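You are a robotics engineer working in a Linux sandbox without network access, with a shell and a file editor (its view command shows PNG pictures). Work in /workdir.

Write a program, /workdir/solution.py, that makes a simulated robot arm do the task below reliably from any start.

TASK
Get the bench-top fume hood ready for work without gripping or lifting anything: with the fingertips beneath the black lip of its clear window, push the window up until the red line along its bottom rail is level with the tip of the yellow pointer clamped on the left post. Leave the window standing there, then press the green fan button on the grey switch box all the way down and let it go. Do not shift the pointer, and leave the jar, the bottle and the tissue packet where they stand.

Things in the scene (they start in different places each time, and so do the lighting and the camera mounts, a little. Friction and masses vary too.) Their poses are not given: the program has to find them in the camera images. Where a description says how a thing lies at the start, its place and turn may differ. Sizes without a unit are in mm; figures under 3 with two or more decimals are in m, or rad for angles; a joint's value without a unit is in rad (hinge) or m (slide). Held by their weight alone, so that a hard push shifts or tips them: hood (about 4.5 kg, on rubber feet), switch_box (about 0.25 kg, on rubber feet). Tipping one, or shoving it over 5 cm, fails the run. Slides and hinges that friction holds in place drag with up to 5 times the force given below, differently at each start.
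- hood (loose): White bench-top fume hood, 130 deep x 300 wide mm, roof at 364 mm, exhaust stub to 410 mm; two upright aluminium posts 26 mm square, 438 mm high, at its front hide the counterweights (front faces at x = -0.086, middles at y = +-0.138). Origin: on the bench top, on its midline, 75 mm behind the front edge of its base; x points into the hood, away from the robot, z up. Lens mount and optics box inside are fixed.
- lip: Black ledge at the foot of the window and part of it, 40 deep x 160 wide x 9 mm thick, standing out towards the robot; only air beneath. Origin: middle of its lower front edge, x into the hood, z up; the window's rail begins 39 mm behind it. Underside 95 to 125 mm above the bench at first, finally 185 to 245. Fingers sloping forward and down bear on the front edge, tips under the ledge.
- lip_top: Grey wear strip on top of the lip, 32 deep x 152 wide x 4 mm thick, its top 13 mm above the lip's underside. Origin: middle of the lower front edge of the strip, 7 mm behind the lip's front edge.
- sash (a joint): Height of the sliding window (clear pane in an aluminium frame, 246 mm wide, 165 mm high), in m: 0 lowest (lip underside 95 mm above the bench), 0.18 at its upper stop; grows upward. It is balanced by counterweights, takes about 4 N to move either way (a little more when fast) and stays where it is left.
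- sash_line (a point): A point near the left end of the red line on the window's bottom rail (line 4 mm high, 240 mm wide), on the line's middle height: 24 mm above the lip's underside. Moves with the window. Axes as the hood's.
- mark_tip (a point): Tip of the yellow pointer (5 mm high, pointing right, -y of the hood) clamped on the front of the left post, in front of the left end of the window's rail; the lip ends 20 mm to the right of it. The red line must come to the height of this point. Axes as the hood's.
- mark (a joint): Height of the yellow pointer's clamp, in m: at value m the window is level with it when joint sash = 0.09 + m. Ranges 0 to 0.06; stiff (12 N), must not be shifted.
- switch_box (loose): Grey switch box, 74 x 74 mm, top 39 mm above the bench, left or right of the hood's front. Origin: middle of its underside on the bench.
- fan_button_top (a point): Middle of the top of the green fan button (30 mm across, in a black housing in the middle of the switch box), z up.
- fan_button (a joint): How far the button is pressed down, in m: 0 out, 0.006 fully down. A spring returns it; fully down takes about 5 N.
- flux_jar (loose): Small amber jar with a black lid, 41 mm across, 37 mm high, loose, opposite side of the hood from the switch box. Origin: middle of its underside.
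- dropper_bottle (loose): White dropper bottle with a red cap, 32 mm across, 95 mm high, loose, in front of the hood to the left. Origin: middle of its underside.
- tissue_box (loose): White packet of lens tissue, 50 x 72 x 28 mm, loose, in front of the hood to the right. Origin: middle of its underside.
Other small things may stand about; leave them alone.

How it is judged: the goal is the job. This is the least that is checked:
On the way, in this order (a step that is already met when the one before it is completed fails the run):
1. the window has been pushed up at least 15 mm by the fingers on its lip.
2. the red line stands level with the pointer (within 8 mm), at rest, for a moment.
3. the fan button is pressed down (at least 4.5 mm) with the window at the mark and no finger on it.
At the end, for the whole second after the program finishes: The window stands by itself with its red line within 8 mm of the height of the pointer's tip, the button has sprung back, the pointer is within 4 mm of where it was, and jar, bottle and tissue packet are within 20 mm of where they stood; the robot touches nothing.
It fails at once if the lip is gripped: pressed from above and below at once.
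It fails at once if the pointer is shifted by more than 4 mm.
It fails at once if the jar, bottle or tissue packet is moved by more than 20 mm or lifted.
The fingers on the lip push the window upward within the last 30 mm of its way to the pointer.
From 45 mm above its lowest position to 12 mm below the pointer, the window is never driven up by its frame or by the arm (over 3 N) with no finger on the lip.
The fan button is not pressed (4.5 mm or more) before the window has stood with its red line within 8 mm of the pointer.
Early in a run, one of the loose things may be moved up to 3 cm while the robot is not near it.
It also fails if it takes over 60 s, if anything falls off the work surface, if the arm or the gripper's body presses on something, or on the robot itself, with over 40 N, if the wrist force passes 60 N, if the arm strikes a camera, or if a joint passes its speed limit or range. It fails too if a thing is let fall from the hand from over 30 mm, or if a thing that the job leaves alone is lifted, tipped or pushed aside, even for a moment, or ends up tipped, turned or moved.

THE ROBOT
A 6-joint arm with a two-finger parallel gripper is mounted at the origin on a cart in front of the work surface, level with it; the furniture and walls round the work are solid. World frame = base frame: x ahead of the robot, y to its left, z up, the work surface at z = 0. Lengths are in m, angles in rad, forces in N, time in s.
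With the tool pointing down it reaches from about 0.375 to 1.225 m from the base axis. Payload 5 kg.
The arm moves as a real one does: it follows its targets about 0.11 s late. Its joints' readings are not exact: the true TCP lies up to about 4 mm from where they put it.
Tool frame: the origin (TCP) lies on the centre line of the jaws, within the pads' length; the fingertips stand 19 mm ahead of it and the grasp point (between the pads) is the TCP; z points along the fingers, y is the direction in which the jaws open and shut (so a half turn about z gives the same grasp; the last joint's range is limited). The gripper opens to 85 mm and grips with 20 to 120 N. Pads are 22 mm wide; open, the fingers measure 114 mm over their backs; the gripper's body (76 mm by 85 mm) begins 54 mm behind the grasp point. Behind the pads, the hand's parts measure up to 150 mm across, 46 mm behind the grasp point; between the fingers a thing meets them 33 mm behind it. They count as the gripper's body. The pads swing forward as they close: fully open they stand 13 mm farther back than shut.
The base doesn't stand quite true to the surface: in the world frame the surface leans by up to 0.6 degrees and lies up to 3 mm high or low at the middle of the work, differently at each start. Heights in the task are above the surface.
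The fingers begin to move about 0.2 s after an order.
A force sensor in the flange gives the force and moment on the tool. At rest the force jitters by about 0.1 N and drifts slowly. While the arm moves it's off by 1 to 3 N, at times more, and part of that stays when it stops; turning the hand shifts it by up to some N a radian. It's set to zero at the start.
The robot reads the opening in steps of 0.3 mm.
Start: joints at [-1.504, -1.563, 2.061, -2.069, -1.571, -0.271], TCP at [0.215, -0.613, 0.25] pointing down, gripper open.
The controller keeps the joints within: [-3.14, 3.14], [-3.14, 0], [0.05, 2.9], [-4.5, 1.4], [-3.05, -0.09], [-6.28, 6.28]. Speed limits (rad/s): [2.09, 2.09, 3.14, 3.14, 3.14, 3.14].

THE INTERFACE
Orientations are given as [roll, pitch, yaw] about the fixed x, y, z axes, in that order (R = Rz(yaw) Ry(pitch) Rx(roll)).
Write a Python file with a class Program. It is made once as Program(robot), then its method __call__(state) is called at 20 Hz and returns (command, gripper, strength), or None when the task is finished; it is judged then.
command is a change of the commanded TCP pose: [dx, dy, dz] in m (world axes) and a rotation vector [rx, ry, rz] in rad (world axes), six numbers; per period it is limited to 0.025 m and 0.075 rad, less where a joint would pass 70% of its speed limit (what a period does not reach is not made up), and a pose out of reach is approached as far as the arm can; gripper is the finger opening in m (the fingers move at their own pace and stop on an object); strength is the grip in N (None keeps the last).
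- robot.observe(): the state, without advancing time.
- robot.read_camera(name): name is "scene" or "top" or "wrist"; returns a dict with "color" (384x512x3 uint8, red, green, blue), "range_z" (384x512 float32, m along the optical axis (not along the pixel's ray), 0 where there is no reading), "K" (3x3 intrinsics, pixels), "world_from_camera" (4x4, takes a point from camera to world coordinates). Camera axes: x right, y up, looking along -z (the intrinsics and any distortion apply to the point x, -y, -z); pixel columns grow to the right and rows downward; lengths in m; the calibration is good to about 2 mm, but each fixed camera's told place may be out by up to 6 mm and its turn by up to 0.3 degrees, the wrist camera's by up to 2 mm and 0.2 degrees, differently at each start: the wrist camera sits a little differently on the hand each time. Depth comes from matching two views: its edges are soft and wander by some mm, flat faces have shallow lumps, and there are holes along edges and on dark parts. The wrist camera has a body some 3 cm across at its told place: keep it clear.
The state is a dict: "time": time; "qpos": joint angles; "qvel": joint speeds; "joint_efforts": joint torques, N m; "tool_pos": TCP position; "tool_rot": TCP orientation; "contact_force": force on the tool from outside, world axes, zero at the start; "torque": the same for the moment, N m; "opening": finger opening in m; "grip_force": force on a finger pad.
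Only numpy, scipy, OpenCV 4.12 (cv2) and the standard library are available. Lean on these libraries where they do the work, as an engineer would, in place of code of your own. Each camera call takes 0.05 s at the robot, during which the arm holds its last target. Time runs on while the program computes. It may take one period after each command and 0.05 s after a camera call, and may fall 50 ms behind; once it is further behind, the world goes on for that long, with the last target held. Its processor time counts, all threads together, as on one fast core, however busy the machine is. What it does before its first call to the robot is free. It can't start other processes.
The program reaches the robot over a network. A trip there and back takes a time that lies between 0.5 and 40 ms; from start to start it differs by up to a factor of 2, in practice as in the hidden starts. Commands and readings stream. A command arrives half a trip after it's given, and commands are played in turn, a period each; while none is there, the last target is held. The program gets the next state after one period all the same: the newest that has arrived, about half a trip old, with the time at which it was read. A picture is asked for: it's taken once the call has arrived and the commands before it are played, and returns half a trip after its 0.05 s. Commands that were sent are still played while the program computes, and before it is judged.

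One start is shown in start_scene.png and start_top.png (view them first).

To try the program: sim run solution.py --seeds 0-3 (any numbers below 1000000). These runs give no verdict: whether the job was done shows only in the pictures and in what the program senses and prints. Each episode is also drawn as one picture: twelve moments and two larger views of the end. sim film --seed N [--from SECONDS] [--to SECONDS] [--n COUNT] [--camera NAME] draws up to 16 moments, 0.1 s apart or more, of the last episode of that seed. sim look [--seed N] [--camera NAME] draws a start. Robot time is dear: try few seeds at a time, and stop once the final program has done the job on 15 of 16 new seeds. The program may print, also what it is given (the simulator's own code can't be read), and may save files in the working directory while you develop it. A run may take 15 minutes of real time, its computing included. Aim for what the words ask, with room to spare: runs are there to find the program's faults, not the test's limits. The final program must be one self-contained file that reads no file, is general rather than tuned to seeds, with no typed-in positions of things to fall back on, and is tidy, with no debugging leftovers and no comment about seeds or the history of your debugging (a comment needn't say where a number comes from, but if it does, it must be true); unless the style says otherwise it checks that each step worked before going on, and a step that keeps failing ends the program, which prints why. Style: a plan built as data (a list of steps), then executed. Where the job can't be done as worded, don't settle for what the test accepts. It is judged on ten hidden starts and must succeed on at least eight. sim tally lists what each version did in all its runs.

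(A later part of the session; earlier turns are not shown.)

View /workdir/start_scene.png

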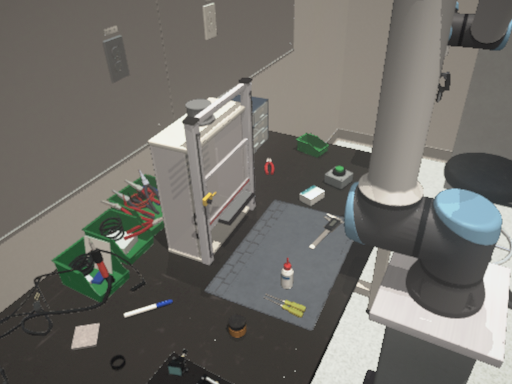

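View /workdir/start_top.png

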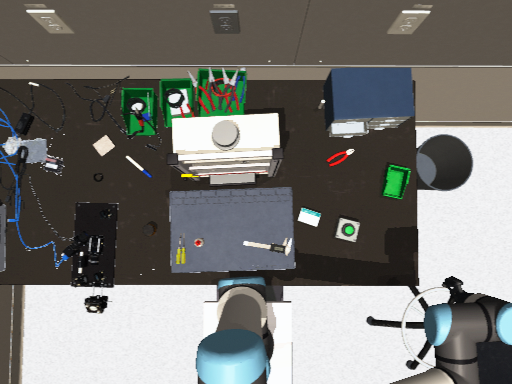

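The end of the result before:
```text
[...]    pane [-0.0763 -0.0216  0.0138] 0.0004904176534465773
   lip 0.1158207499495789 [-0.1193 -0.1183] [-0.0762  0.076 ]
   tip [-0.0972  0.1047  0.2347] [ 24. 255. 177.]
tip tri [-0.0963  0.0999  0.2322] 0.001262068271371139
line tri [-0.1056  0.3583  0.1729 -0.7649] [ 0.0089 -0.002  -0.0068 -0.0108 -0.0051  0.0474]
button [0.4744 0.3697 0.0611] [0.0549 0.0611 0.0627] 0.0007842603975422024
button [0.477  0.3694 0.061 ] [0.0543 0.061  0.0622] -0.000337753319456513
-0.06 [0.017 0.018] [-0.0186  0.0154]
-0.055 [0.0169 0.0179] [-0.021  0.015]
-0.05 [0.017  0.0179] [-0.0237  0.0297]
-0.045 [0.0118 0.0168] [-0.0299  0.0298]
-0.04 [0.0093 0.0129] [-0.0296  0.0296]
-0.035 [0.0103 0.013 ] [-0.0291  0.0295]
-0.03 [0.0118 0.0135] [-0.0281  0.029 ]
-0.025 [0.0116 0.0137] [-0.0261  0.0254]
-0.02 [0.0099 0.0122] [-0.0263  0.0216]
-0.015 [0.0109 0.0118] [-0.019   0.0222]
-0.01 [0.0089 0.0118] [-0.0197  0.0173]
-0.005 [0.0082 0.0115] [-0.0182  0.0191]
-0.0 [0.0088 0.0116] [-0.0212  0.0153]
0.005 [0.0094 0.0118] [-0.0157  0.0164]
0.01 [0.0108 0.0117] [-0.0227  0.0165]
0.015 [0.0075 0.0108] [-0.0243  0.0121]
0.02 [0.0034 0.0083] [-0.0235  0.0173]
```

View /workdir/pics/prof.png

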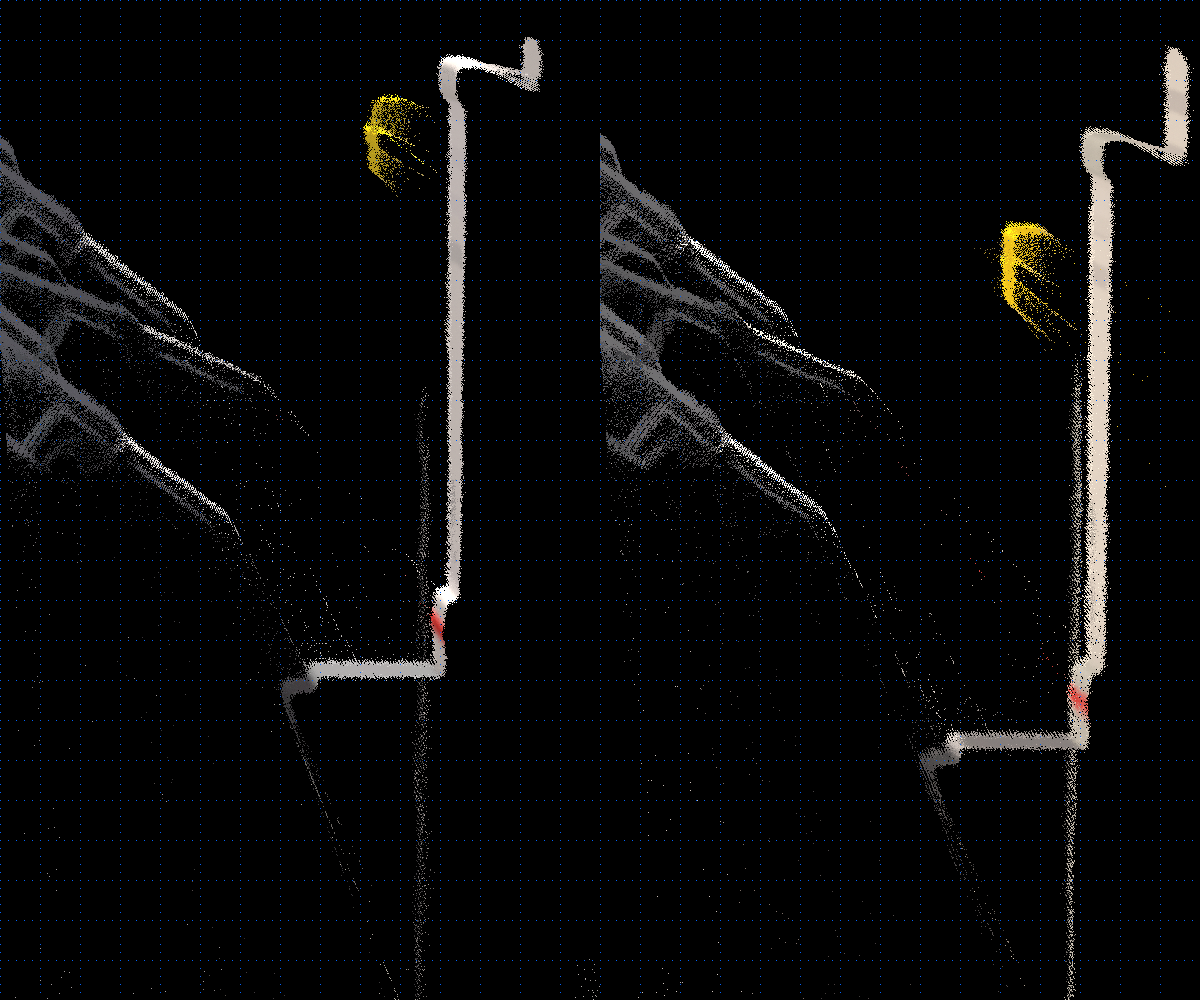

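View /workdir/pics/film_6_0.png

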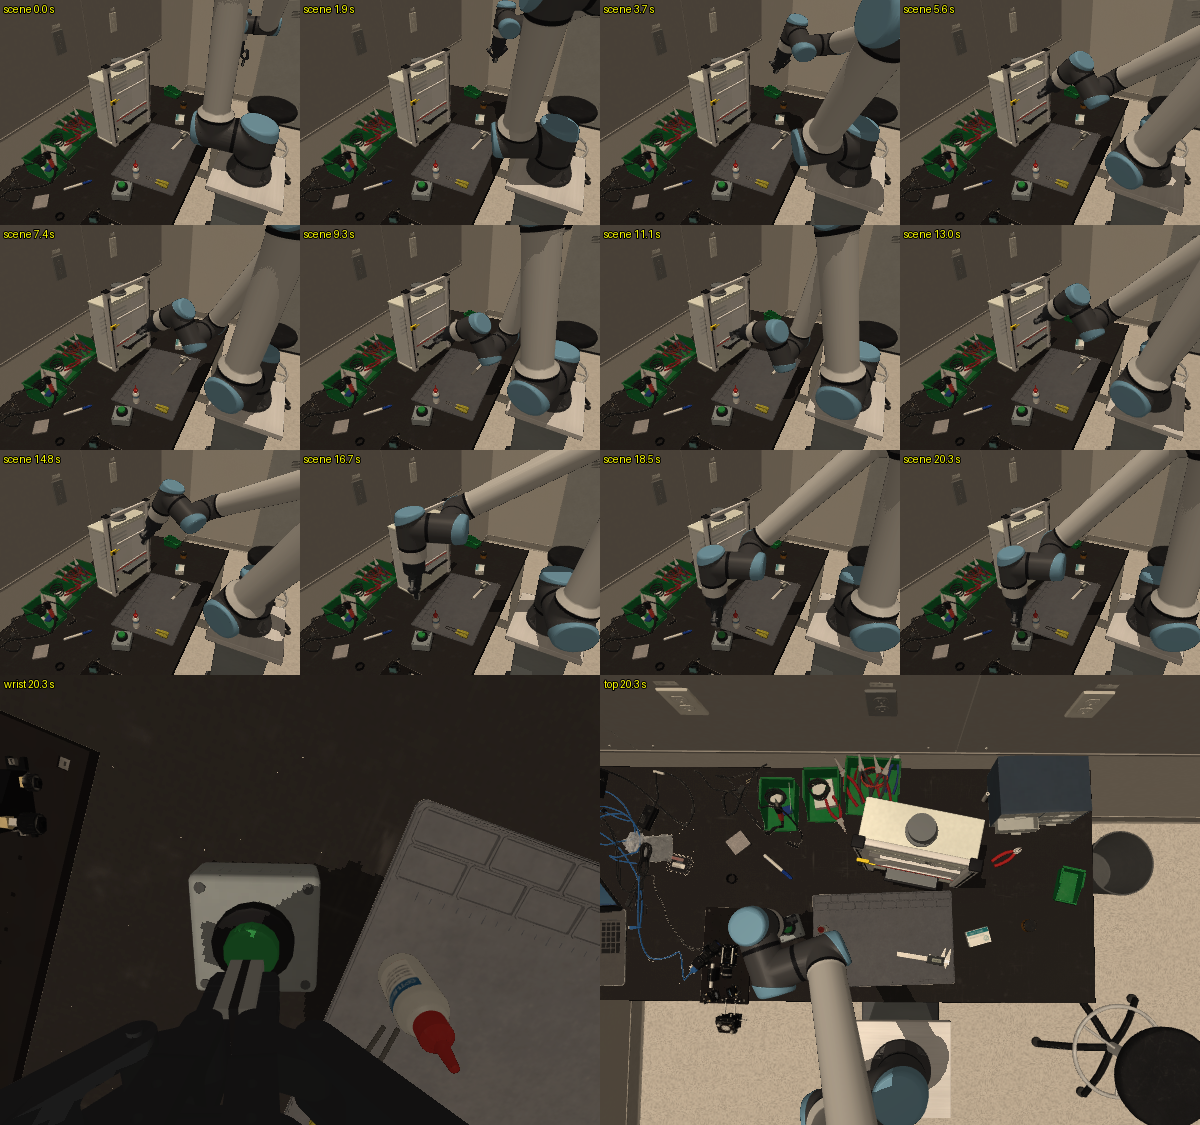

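```bash
cd /workdir; cat > solution.py <<'E'
"""Raise the fume hood's window to the yellow pointer, then press the fan button.

The top camera finds the hood and the switch box roughly; the wrist camera measures them from close by.
The shut fingers, sloping forward and down, push the window's lip up from beneath.
The job is the list PLAN at the end of this file. Lengths are in m, angles in rad, forces in N.
"""
from dataclasses import dataclass
from typing import Callable, Optional

import cv2
import numpy as np
from scipy.spatial.transform import Rotation

PERIOD = 0.05
UP = np.array([0.0, 0.0, 1.0])

# Hood.
ROOF_HEIGHT = 0.364
ROOF_WIDTH = 0.300
ROOF_TO_LIP = 0.122        # middle of the roof to the lip's front edge
LINE_AHEAD = 0.0046        # red line in front of the pane
POINTER_AHEAD = 0.0185     # middle of the pointer in front of the pane
LIP_AHEAD = LINE_AHEAD + 0.039
LINE_ABOVE_LIP = 0.024
POINTER_LEFT = 0.100       # pointer's tip from the middle of the lip
POINTER_HEIGHTS = (0.195, 0.285)

# Switch box.
BUTTON_DIAMETER = 0.030
BUTTON_TRAVEL = 0.006

# Hand.
FINGERTIP = 0.019          # ahead of the TCP
PAD_HALF_WIDTH = 0.011
GRIP = 60.0

# Pushing the window.
SLOPE = np.radians(36)     # of the fingers; any flatter and the wrist nears the bench
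PUSH_LEFT = 0.040          # from the middle of the lip, so that the wrist camera sees the pointer
BEAR_BEHIND_TCP = 0.004    # where the lip's edge first meets the pads
LIP_CLEARANCE = 0.010
DRAW_BACK = 0.05           # per unit of rise: the pads' friction then cancels the slope's forward shove
STOP_SHORT = 0.012
AIM_TOLERANCE = 0.001
LOW_TOLERANCE = 0.003
HIGH_TOLERANCE = 0.006

# Forces.
TRAVEL_FORCE = 25.0
NEAR_FORCE = 8.0
PUSH_FORCE = 38.0
PRESS_FORCE = 11.0


class StepFailed(Exception):
    """A step did not work, but may on another try."""


class Hopeless(StepFailed):
    """A step did not work, and another try would not help."""


def require(condition, reason):
    if not condition:
        raise StepFailed(reason)


def hand_rotation(yaw, slope):
    """Fingers heading along yaw and sloping down by slope, jaws level, wrist camera on the upper side."""
    return Rotation.from_euler("ZYZ", [yaw, np.pi / 2 + slope, np.pi])


# ---------------------------------------------------------------------------------------------- seeing

@dataclass
class Frame:
    """An upright frame on the bench: x into the hood, y to the left, z the world's height."""
    origin: np.ndarray
    yaw: float

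    @property
    def axes(self):
        return Rotation.from_euler("z", self.yaw).as_matrix()

    def to_world(self, point):
        return self.origin + self.axes @ point

    def to_local(self, points):
        return (points - self.origin) @ self.axes


@dataclass
class Window:
    frame: Frame           # origin below the middle of the lip's front edge
    line_height: float
    pointer_height: float

    @property
    def lip_height(self):
        return self.line_height - LINE_ABOVE_LIP

    @property
    def gap(self):
        """How far the red line is below the pointer."""
        return self.pointer_height - self.line_height


class Picture:
    """A camera's picture with a ray, a world point and a colour class for each pixel."""

    def __init__(self, shot):
        depth, K, pose = shot["range_z"], shot["K"], shot["world_from_camera"]
        rows, cols = np.indices(depth.shape)
        rays = np.stack([(cols - K[0, 2]) / K[0, 0], (K[1, 2] - rows) / K[1, 1], -np.ones(depth.shape)], -1)
        self.focal = K[0, 0]
        self.depth = depth
        self.valid = depth > 0
        self.eye = pose[:3, 3]
        self.rays = rays @ pose[:3, :3].T
        self.points = self.eye + self.rays * depth[..., None]
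        hue, self.saturation, value = cv2.split(cv2.cvtColor(shot["color"], cv2.COLOR_RGB2HSV))
        vivid = (self.saturation > 100) & (value > 35)
        self.red = vivid & ((hue < 9) | (hue > 170))
        self.yellow = vivid & (hue > 17) & (hue < 36) & (self.saturation > 140)
        self.green = vivid & (hue > 48) & (hue < 82)

    def on_plane(self, mask, normal, offset):
        """Where the masked pixels' rays meet the plane normal . p = offset."""
        rays = self.rays[mask]
        return self.eye + rays * ((offset - normal @ self.eye) / (rays @ normal))[:, None]


def blobs(mask, min_area):
    """The mask's connected parts, largest first."""
    _, labels, stats, _ = cv2.connectedComponentsWithStats(mask.astype(np.uint8))
    areas = stats[1:, cv2.CC_STAT_AREA]
    return [labels == i + 1 for i in np.argsort(-areas) if areas[i] >= min_area]


def find_hood(picture):
    """The window's frame, roughly, from the hood's roof as seen from above."""
    level = picture.valid & (np.abs(picture.points[..., 2] - ROOF_HEIGHT) < 0.018)
    level = cv2.morphologyEx(level.astype(np.uint8), cv2.MORPH_OPEN, np.ones((3, 3), np.uint8))
    for roof in blobs(level, 1000):
        centre, size, angle = cv2.minAreaRect(picture.points[roof][:, :2].astype(np.float32))
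        if abs(max(size) - ROOF_WIDTH) < 0.035 and 0.08 < min(size) < 0.17:
            middle = Frame(np.array([*centre, 0.0]), np.radians((angle + 45) % 90 - 45))
            return Frame(middle.to_world([-ROOF_TO_LIP, 0.0, 0.0]), middle.yaw)
    raise StepFailed("the hood's roof is not in the top camera's picture")


def fit_pane(points):
    """The plane x = a + b y + c z through most of the points, as (a, b, c)."""
    design = np.column_stack([np.ones(len(points)), points[:, 1:]])
    keep = np.ones(len(points), bool)
    for margin in (0.008, 0.004, 0.002):
        plane = np.linalg.lstsq(design[keep], points[keep, 0], rcond=None)[0]
        keep = np.abs(design @ plane - points[:, 0]) < margin
        require(keep.mean() > 0.5, "the window's pane does not look flat")
    return plane


def find_window(picture, guess):
    """Measure the window in a wrist picture, given a frame that is right to some cm.

    The line and the pointer are too thin for their depth to be trusted, so they are placed where
    their pixels' rays meet planes parallel to the pane.
    """
    local = guess.to_local(picture.points)
    x, y, z = np.moveaxis(local, -1, 0)
    front = picture.valid & (np.abs(x - LINE_AHEAD - 0.035) < 0.06) & (z > 0.10) & (z < 0.42)

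    red = picture.red & front & (np.abs(y) < 0.10)
    require(red.sum() > 80, "the red line is not in view")
    line_x, _, line_z = np.median(local[red], axis=0)
    pane = front & (np.abs(x - line_x) < 0.018) & (np.abs(y) < 0.08) & (z > line_z + 0.02) & (z < line_z + 0.11)
    require(pane.sum() > 2000, "the window's pane is not in view")
    a, b, c = fit_pane(local[pane][::5])
    normal = guess.axes @ [1.0, -b, -c]
    offset = a + normal @ guess.origin

    yellow = picture.yellow & picture.valid & (z > POINTER_HEIGHTS[0] - 0.04) & (y > 0.0)
    parts = blobs(cv2.dilate(yellow.astype(np.uint8), np.ones((5, 5), np.uint8)), 100)
    require(parts, "the yellow pointer is not in view")
    pointer = guess.to_local(picture.on_plane(parts[0] & picture.yellow, normal, offset - POINTER_AHEAD))
    tip_y = np.percentile(pointer[:, 1], 0.5)
    tip = pointer[pointer[:, 1] < tip_y + 0.008]
    pointer_height = tip[:, 2].mean()
    require(np.ptp(tip[:, 2]) < 0.018 and POINTER_HEIGHTS[0] < pointer_height < POINTER_HEIGHTS[1],
            "the yellow thing in view does not look like the pointer's tip")

    line = guess.to_local(picture.on_plane(red, normal, offset - LINE_AHEAD))
    line = line[(np.abs(line[:, 2] - line_z) < 0.008) & (line[:, 1] > tip_y - 0.08)]
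    require(len(line) > 20, "the left part of the red line is hidden")
    line_height = line[:, 2].mean()

    middle_y = tip_y - POINTER_LEFT
    pane_middle = Frame(guess.to_world([a + b * middle_y + c * line_height, middle_y, 0.0]), guess.yaw - np.arctan(b))
    return Window(Frame(pane_middle.to_world([-LIP_AHEAD, 0.0, 0.0]), pane_middle.yaw), line_height, pointer_height)


def find_button(picture, hood):
    """The middle of the top of the green button: a disc of the right size on a grey box before the hood."""
    found = []
    for blob in blobs(picture.green, 25):
        solid = blob & picture.valid
        if solid.sum() < 0.4 * blob.sum():
            continue
        height = np.percentile(picture.points[solid][:, 2], 60)
        if not 0.035 < height < 0.085:
            continue
        cap = blob & ~(solid & (picture.points[..., 2] < height - 0.003))
        outline = picture.on_plane(cap, UP, height)[:, :2].astype(np.float32)
        centre, radius = cv2.minEnclosingCircle(outline)
        top = np.array([*centre, height])
        ahead, left, _ = hood.to_local(top)
        misfit = abs(2 * radius - BUTTON_DIAMETER)
        if misfit > 0.012 or ahead > 0.08 or abs(left) > 0.65:
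            continue
        distance = np.linalg.norm(picture.points[..., :2] - top[:2], axis=-1)
        lid = picture.valid & (distance > 0.026) & (distance < 0.034)
        if lid.any() and np.median(picture.saturation[lid]) < 70 and np.median(picture.points[lid][:, 2]) > 0.02:
            found.append((misfit, top))
    require(found, "the green button is not in view")
    return min(found, key=lambda candidate: candidate[0])[1]


# ---------------------------------------------------------------------------------------------- moving

class Arm:
    """Keeps the commanded pose. Its moves are generators that yield one command per period."""

    def __init__(self, state):
        self.state = state
        self.accept_pose()

    def accept_pose(self):
        """Take the measured pose as the commanded one; true for an arm at rest that touches nothing."""
        self.position = np.array(self.state["tool_pos"])
        self.rotation = Rotation.from_euler("xyz", self.state["tool_rot"])

    @property
    def force(self):
        return np.array(self.state["contact_force"])

    def command(self, position, rotation):
        change = np.concatenate([position - self.position, (rotation * self.rotation.inv()).as_rotvec()])
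        self.position, self.rotation = position, rotation
        return change, 0.0, GRIP

    def hold(self, seconds):
        for _ in range(round(seconds / PERIOD)):
            yield self.command(self.position, self.rotation)

    def resting_force(self):
        readings = []
        for _ in range(4):
            yield from self.hold(PERIOD)
            readings.append(self.force)
        return np.mean(readings, axis=0)

    def glide(self, position, rotation, speed, force_limit, unloaded=None):
        """Move in a straight line, starting and ending gently; fail on a force above the limit."""
        start, start_rotation = self.position, self.rotation
        unloaded = self.force if unloaded is None else unloaded
        turn = (rotation * start_rotation.inv()).as_rotvec()
        seconds = max(1.5 * np.linalg.norm(position - start) / speed, 1.5 * np.linalg.norm(turn) / 0.8, 0.4)
        for t in np.linspace(0.0, 1.0, int(np.ceil(seconds / PERIOD)) + 1)[1:]:
            load = np.linalg.norm(self.force - unloaded)
            require(load < force_limit, f"the hand met a force of {load:.0f} N")
            share = t * t * (3 - 2 * t)
            yield self.command(start + share * (position - start), Rotation.from_rotvec(share * turn) * start_rotation)

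    def move(self, position, rotation, speed=0.3, force_limit=TRAVEL_FORCE):
        """Glide through free space, come to rest and check that the hand got there."""
        for _ in range(2):
            yield from self.glide(position, rotation, speed, force_limit)
            yield from self.hold(0.35)
            miss = np.linalg.norm(self.state["tool_pos"] - position)
            twist = (Rotation.from_euler("xyz", self.state["tool_rot"]) * rotation.inv()).magnitude()
            if miss < 0.002 and twist < 0.01:
                return
            yield from self.hold(0.3)
            self.accept_pose()
        raise StepFailed(f"the hand stopped {miss * 1000:.0f} mm and {twist:.2f} rad short of its target")


# ---------------------------------------------------------------------------------------------- the steps

class Job:
    """What is known of the scene, and the steps of the plan. Each raises StepFailed if it did not work."""

    def __init__(self, robot, arm):
        self.robot = robot
        self.arm = arm
        self.hood = None
        self.window = None
        self.button = None

    def look(self, camera):
        return Picture(self.robot.read_camera(camera))

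    def measure_window(self):
        self.window = find_window(self.look("wrist"), self.hood)
        self.hood = self.window.frame

    def before_hood(self, point, slope):
        return self.hood.to_world(point), hand_rotation(self.hood.yaw, slope)

    def above_button(self, height):
        """Fingers straight down with their tips this far above the button, camera away from the base."""
        yaw = np.arctan2(self.button[1], self.button[0])
        return self.button + (height + FINGERTIP) * UP, hand_rotation(yaw, np.pi / 2)

    def survey(self):
        yield from self.arm.hold(0.1)
        picture = self.look("top")
        self.hood = find_hood(picture)
        self.button = find_button(picture, self.hood)

    def approach_hood(self):
        side = np.sign(self.hood.to_local(self.arm.position)[1])
        yield from self.arm.move(*self.before_hood([-0.15, 0.33 * side, 0.32], np.radians(70)), speed=0.4)
        self.hood = find_hood(self.look("top"))
        yield from self.arm.move(*self.before_hood([-0.08, 0.05, 0.28], np.radians(47)), speed=0.4)
        require(self.arm.state["opening"] < 0.002, "the fingers did not shut")

    def sight_window(self):
        yield from self.arm.hold(0.1)
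        self.measure_window()

    def inspect_window(self):
        """Measure from close by, with the hand already sloping as it will under the lip."""
        height = max(self.window.pointer_height - 0.04, self.window.lip_height + 0.02)
        yield from self.arm.move(*self.before_hood([-0.04, 0.06, height], SLOPE), speed=0.15)
        self.measure_window()

    def hook_lip(self):
        """Slide the fingertips in beneath the lip without touching it."""
        edge, rotation = self.before_hood([0.0, PUSH_LEFT, self.window.lip_height], SLOPE)
        beneath = edge + rotation.apply([-PAD_HALF_WIDTH, 0.0, BEAR_BEHIND_TCP]) - LIP_CLEARANCE * UP
        outside = beneath - rotation.apply([0.0, 0.0, 0.030])
        yield from self.arm.move(outside, rotation, speed=0.12, force_limit=NEAR_FORCE)
        yield from self.arm.move(beneath, rotation, speed=0.05, force_limit=NEAR_FORCE)

    def push_window(self):
        """Push up to just short of the pointer, then close the gap that the camera still shows."""
        unloaded = yield from self.arm.resting_force()
        stroke = (UP - DRAW_BACK * self.hood.axes[:, 0]) / (1 - DRAW_BACK * np.tan(SLOPE))
        rise, slack = self.window.gap - STOP_SHORT, LIP_CLEARANCE
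        for _ in range(6):
            expected = self.window.line_height + rise
            target = self.arm.position + (rise + slack) * stroke
            yield from self.arm.glide(target, self.arm.rotation, 0.05 if rise > 0.03 else 0.02, PUSH_FORCE, unloaded)
            yield from self.arm.hold(0.4)
            self.measure_window()
            require(self.window.line_height > expected - 0.015, "the window did not follow the fingers")
            if self.window.gap < AIM_TOLERANCE:
                return
            rise, slack = self.window.gap, 0.0
        raise StepFailed(f"the red line stays {self.window.gap * 1000:.0f} mm below the pointer")

    def leave_lip(self):
        """Drop away from the lip, then draw the fingers out from under it."""
        yield from self.arm.glide(self.arm.position - LIP_CLEARANCE * UP, self.arm.rotation, 0.04, np.inf)
        ahead = self.hood.to_local(self.arm.position)[0]
        outside = self.arm.position - self.arm.rotation.apply([0.0, 0.0, max(ahead + 0.035, 0.0) / np.cos(SLOPE)])
        yield from self.arm.move(outside, self.arm.rotation, speed=0.08)

    def check_level(self):
        yield from self.inspect_window()
        gap = self.window.gap
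        if gap < -HIGH_TOLERANCE:
            raise Hopeless(f"the red line stands {-gap * 1000:.0f} mm above the pointer")
        require(gap < LOW_TOLERANCE, f"the red line stands {gap * 1000:.0f} mm below the pointer")
        print(f"The window stands with its line {-gap * 1000:+.1f} mm from the pointer.")

    def approach_box(self):
        side = np.sign(self.hood.to_local(self.button)[1])
        yield from self.arm.move(*self.before_hood([-0.12, 0.12 * side, 0.30], np.radians(65)))
        yield from self.arm.move(*self.above_button(0.15))

    def sight_button(self):
        yield from self.arm.move(*self.above_button(0.15))
        self.button = find_button(self.look("wrist"), self.hood)
        yield from self.arm.move(*self.above_button(0.07), speed=0.15)
        self.button = find_button(self.look("wrist"), self.hood)

    def press_button(self):
        """Press until the force is well above the spring's, which means that the button is at its stop."""
        yield from self.arm.move(*self.above_button(0.006), speed=0.1, force_limit=NEAR_FORCE)
        unloaded = yield from self.arm.resting_force()
        touch = self.above_button(0.0)[0][2]
        while (load := (self.arm.force - unloaded)[2]) < PRESS_FORCE:
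            depth = touch - self.arm.position[2]
            require(depth < BUTTON_TRAVEL + 0.008, "the fingers did not meet the button's stop")
            speed = 0.008 if depth < 0.001 and load < 3.0 else 0.003
            yield self.arm.command(self.arm.position - speed * PERIOD * UP, self.arm.rotation)
        yield from self.arm.hold(0.4)
        depth = touch - self.arm.state["tool_pos"][2]
        require(depth > BUTTON_TRAVEL - 0.003, f"the button went down only {depth * 1000:.1f} mm")
        print(f"The button went down {depth * 1000:.1f} mm under {(self.arm.force - unloaded)[2]:.0f} N.")

    def leave_button(self):
        yield from self.arm.glide(self.arm.position + 0.012 * UP, self.arm.rotation, 0.03, np.inf)
        yield from self.arm.move(*self.above_button(0.07), speed=0.15)

    def check_button(self):
        yield from self.arm.hold(0.2)
        sunk = self.button[2] - find_button(self.look("wrist"), self.hood)[2]
        require(sunk < 0.002, f"the button is still {sunk * 1000:.1f} mm down")


# ---------------------------------------------------------------------------------------------- the plan

@dataclass(frozen=True)
class Step:
    name: str
    action: Callable
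    recover: Optional[Callable] = None     # run after a failure, to get clear
    resume: Optional[str] = None           # the step to go on from after a failure; by default this one
    tries: int = 3


PLAN = [
    Step("survey the bench", Job.survey),
    Step("go to the hood", Job.approach_hood),
    Step("sight the window", Job.sight_window, resume="go to the hood"),
    Step("inspect the window", Job.inspect_window),
    Step("reach under the lip", Job.hook_lip, recover=Job.leave_lip, resume="inspect the window"),
    Step("push the window up", Job.push_window, recover=Job.leave_lip, resume="inspect the window"),
    Step("leave the lip", Job.leave_lip),
    Step("check the level", Job.check_level, resume="inspect the window"),
    Step("go to the switch box", Job.approach_box),
    Step("sight the button", Job.sight_button),
    Step("press the button", Job.press_button, recover=Job.leave_button, resume="sight the button"),
    Step("let the button go", Job.leave_button),
    Step("check the button", Job.check_button),
]


def execute(plan, job):
    names = [step.name for step in plan]
    failures = dict.fromkeys(names, 0)
    index = 0
    while index < len(plan):
        step = plan[index]
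        try:
            yield from step.action(job)
            index += 1
            continue
        except StepFailed as failure:
            print(f"Could not {step.name}: {failure}.")
            failures[step.name] += step.tries if isinstance(failure, Hopeless) else 1
        if step.recover:
            try:
                yield from step.recover(job)
            except StepFailed as failure:
                print(f"Giving up: could not get clear, as {failure}.")
                return
        if failures[step.name] >= step.tries:
            print(f"Giving up on the step '{step.name}'.")
            return
        index = names.index(step.resume or step.name)
    print("The hood is ready.")


class Program:
    def __init__(self, robot):
        self.arm = Arm(robot.observe())
        self.commands = execute(PLAN, Job(robot, self.arm))

    def __call__(self, state):
        self.arm.state = state
        return next(self.commands, None)
E
cat > wrap.txt <<'E'

import pickle as _pk, os as _os
_P=Program
class _R:
    def __init__(s,r): s.r=r; s.shots=[]; s.t=0
    def observe(s): return s.r.observe()
    def read_camera(s,n):
        f=s.r.read_camera(n); s.shots.append((s.t,n,f)); return f
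_fw=find_window
def find_window(p,g):
    w=_fw(p,g); print('  t %.1f win'%_r.t,np.round(w.frame.origin[:2],4),'yaw %.2f line %.4f ptr %.4f gap %.1f'%(np.degrees(w.frame.yaw),w.line_height,w.pointer_height,w.gap*1e3)); return w
_fb=find_button
def find_button(p,g):
    b=_fb(p,g); print('  t %.1f btn'%_r.t,np.round(b,4)); return b
_fh=find_hood
def find_hood(p):
    b=_fh(p); print('  t %.1f hood'%_r.t,np.round(b.origin[:2],4),round(np.degrees(b.yaw),2)); return b
class Program(_P):
    def __init__(s,robot):
        global _r
        _r=_R(robot); super().__init__(_r); s.log=[]
    def __call__(s,st):
        _r.t=st['time']; c=super().__call__(st); s.log.append((st,s.arm.position.copy()))
        if c is None:
            n='/workdir/data/run_%d.pkl'%int(abs(_r.shots[0][2]['world_from_camera'][0,3])*1e6)
            _pk.dump(dict(log=s.log,shots=_r.shots),open(n,'wb')); print(n)
        return c
E
cat > off.py <<'E'
import pickle,time,numpy as np,solution as S,kin
print(np.abs(S.hand_rotation(.3,.6).as_matrix()-kin.rot(.3,.6)).max())
for i in range(4):
    d=pickle.load(open(f'data/start_{i}.pkl','rb'));t=time.time();p=S.Picture(d['top']);h=S.find_hood(p);print(h,S.find_button(p,h),time.time()-t)
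for n in(0,1):
    d=pickle.load(open(f'data/ex_{n}.pkl','rb'));h=S.find_hood(S.Picture(d['top']));print(h)
    for f,_ in d['views'][:6]:
        t=time.time()
        try: w=S.find_window(S.Picture(f),h);print(w.frame.origin*1e3,round(w.frame.yaw,4),round(w.line_height,4),round(w.pointer_height,4),time.time()-t)
        except S.StepFailed as e: print(e)
    for f,_ in d['views'][6:]: print(S.find_button(S.Picture(f),h)*1e3)
E
python3 off.py
```

```bash
cd /workdir; cat > path.py <<'E'
import numpy as np,kin,solution as S,itertools,sys
from scipy.spatial.transform import Rotation as Ro
r=np.radians
def boxd(c,H):
    t=np.linspace(0,1,12)[:,None];P=H.to_local(c[0]+t*(c[1]-c[0]))
    lo=np.array([.03,-.16,0]);hi=np.array([.2,.16,.44])
    return np.linalg.norm(np.maximum(0,np.maximum(lo-P,P-hi)),axis=1).min()-c[2]
for lx,ly,yaw in itertools.product((.53,.56),(-.07,.07),(-13,13)):
  for side in(1,-1):
    H=S.Frame(np.array([lx,ly,0]),r(yaw));bh=lambda p,s:(H.to_world(p),S.hand_rotation(H.yaw,s))
    e,R=bh([0,.04,.092],S.SLOPE);b=e+R.apply([-.011,0,.004])-[0,0,.01];o=b-R.apply([0,0,.03])
    B=np.array([.43,.36*side,.06]);RB=S.hand_rotation(np.arctan2(B[1],B[0]),np.pi/2)
    W=[(np.array([.215,-.613,.25]),Ro.from_euler('xyz',[np.pi,0,-1.233])),bh([-.15,-.33,.32],r(70)),bh([-.08,.05,.28],r(47)),bh([-.04,.06,.17],S.SLOPE),(o,R),(b,R),(b+[0,0,.16],R),bh([-.04,.06,.26],S.SLOPE),bh([-.12,.12*side,.3],r(65)),(B+[0,0,.17],RB),(B+[0,0,.013],RB)]
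    q=np.array([-1.504,-1.563,2.061,-2.069,-1.571,-.271]);out=[]
    for k,((p0,R0),(p1,R1)) in enumerate(zip(W,W[1:])):
        cl=lo=hd=9;q3=0;q4=0
        for t in np.linspace(0,1,5)[1:]:
            q,c=kin.ik(p0+t*(p1-p0),(Ro.from_rotvec(t*(R1*R0.inv()).as_rotvec())*R0).as_matrix(),q)
            _,a,l=kin.clear(q);cl=min(cl,a);lo=min(lo,l);q3=max(q3,q[2]);q4=min(q4,q[3]);hd=min(hd,min(boxd(c,H) for c in kin.caps(q).values()))
        out.append((cl,lo,hd,q3,q4))
    out=np.array(out);print(lx,ly,yaw,side,'self',out[:,0].min(),out[:,0].argmin(),'low',out[:,1].min(),'hood %.3f'%out[:,2].min(),out[:,2].argmin(),'q3 %.3f'%out[:,3].max(),out[:,3].argmax(),'q4 %.2f'%out[:,4].min())
E
python3 path.py
```

```text
1.1102230246251565e-16
Frame(origin=array([ 0.565, -0.053,  0.   ]), yaw=np.float64(0.04084303742578222)) [ 0.455 -0.384  0.063] 0.2854897975921631
Frame(origin=array([0.588, 0.033, 0.   ]), yaw=np.float64(0.17388710863508874)) [0.476 0.372 0.054] 0.18352293968200684
Frame(origin=array([ 0.576, -0.027,  0.   ]), yaw=np.float64(-0.18581261083840905)) [0.45  0.354 0.063] 0.1781926155090332
Frame(origin=array([0.567, 0.043, 0.   ]), yaw=np.float64(-0.1706825268953964)) [0.436 0.389 0.066] 0.25017213821411133
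Frame(origin=array([ 0.576, -0.027,  0.   ]), yaw=np.float64(-0.18703513493680993))
[568.786 -19.015   0.   ] -0.1871 0.1462 0.2653 0.0514371395111084
[569.075 -20.676   0.   ] -0.1864 0.1459 0.2654 0.04911017417907715
the yellow pointer is not in view
[569.746 -20.513   0.   ] -0.1846 0.1449 0.265 0.05549979209899902
[569.544 -19.206   0.   ] -0.1838 0.1453 0.2645 0.04917120933532715
the yellow thing in view does not look like the pointer's tip
[440.094 355.532  66.23 ]
[442.758 355.532  66.155]
Frame(origin=array([0.587, 0.035, 0.   ]), yaw=np.float64(0.1633454182236872))
[587.703  34.798   0.   ] 0.1846 0.128 0.2329 0.03497576713562012
[588.203  34.008   0.   ] 0.186 0.1275 0.2326 0.035945892333984375
[588.511  33.061   0.   ] 0.1855 0.1271 0.2325 0.03824424743652344
[588.919  33.942   0.   ] 0.1873 0.1263 0.2318 0.03737163543701172
[588.381  34.657   0.   ] 0.1874 0.1265 0.2312 0.038207292556762695
the yellow thing in view does not look like the pointer's tip
[474.54  369.359  61.41 ]
[476.475 368.584  61.208]
```

```text
0.53 -0.07 -13 1 self 0.024 3 low 0.062 hood 0.053 5 q3 2.863 3 q4 -4.32
0.53 -0.07 -13 -1 self 0.024 3 low 0.062 hood 0.053 5 q3 2.863 3 q4 -4.32
0.53 -0.07 13 1 self -0.027 3 low 0.099 hood 0.053 4 q3 2.935 3 q4 -3.95
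0.53 -0.07 13 -1 self -0.027 3 low 0.099 hood 0.053 4 q3 2.935 3 q4 -3.95
0.53 0.07 -13 1 self 0.08 3 low 0.061 hood 0.053 5 q3 2.768 3 q4 -4.22
0.53 0.07 -13 -1 self 0.08 3 low 0.061 hood 0.053 5 q3 2.768 3 q4 -4.22
0.53 0.07 13 1 self -0.011 3 low 0.07 hood 0.043 8 q3 2.917 3 q4 -4.28
0.53 0.07 13 -1 self -0.011 3 low 0.07 hood 0.053 4 q3 2.917 3 q4 -4.28
0.56 -0.07 -13 1 self 0.06 3 low 0.061 hood 0.053 5 q3 2.799 3 q4 -4.24
0.56 -0.07 -13 -1 self 0.06 3 low 0.061 hood 0.053 5 q3 2.799 3 q4 -4.24
0.56 -0.07 13 1 self 0.01 3 low 0.092 hood 0.053 4 q3 2.871 3 q4 -3.93
0.56 -0.07 13 -1 self 0.01 3 low 0.092 hood 0.053 4 q3 2.871 3 q4 -3.93
0.56 0.07 -13 1 self 0.107 7 low 0.061 hood 0.053 5 q3 2.715 3 q4 -4.16
0.56 0.07 -13 -1 self 0.108 2 low 0.061 hood 0.053 5 q3 2.715 3 q4 -4.16
0.56 0.07 13 1 self 0.027 2 low 0.069 hood 0.053 4 q3 2.851 3 q4 -4.19
0.56 0.07 13 -1 self 0.027 2 low 0.069 hood 0.053 4 q3 2.851 3 q4 -4.19
```

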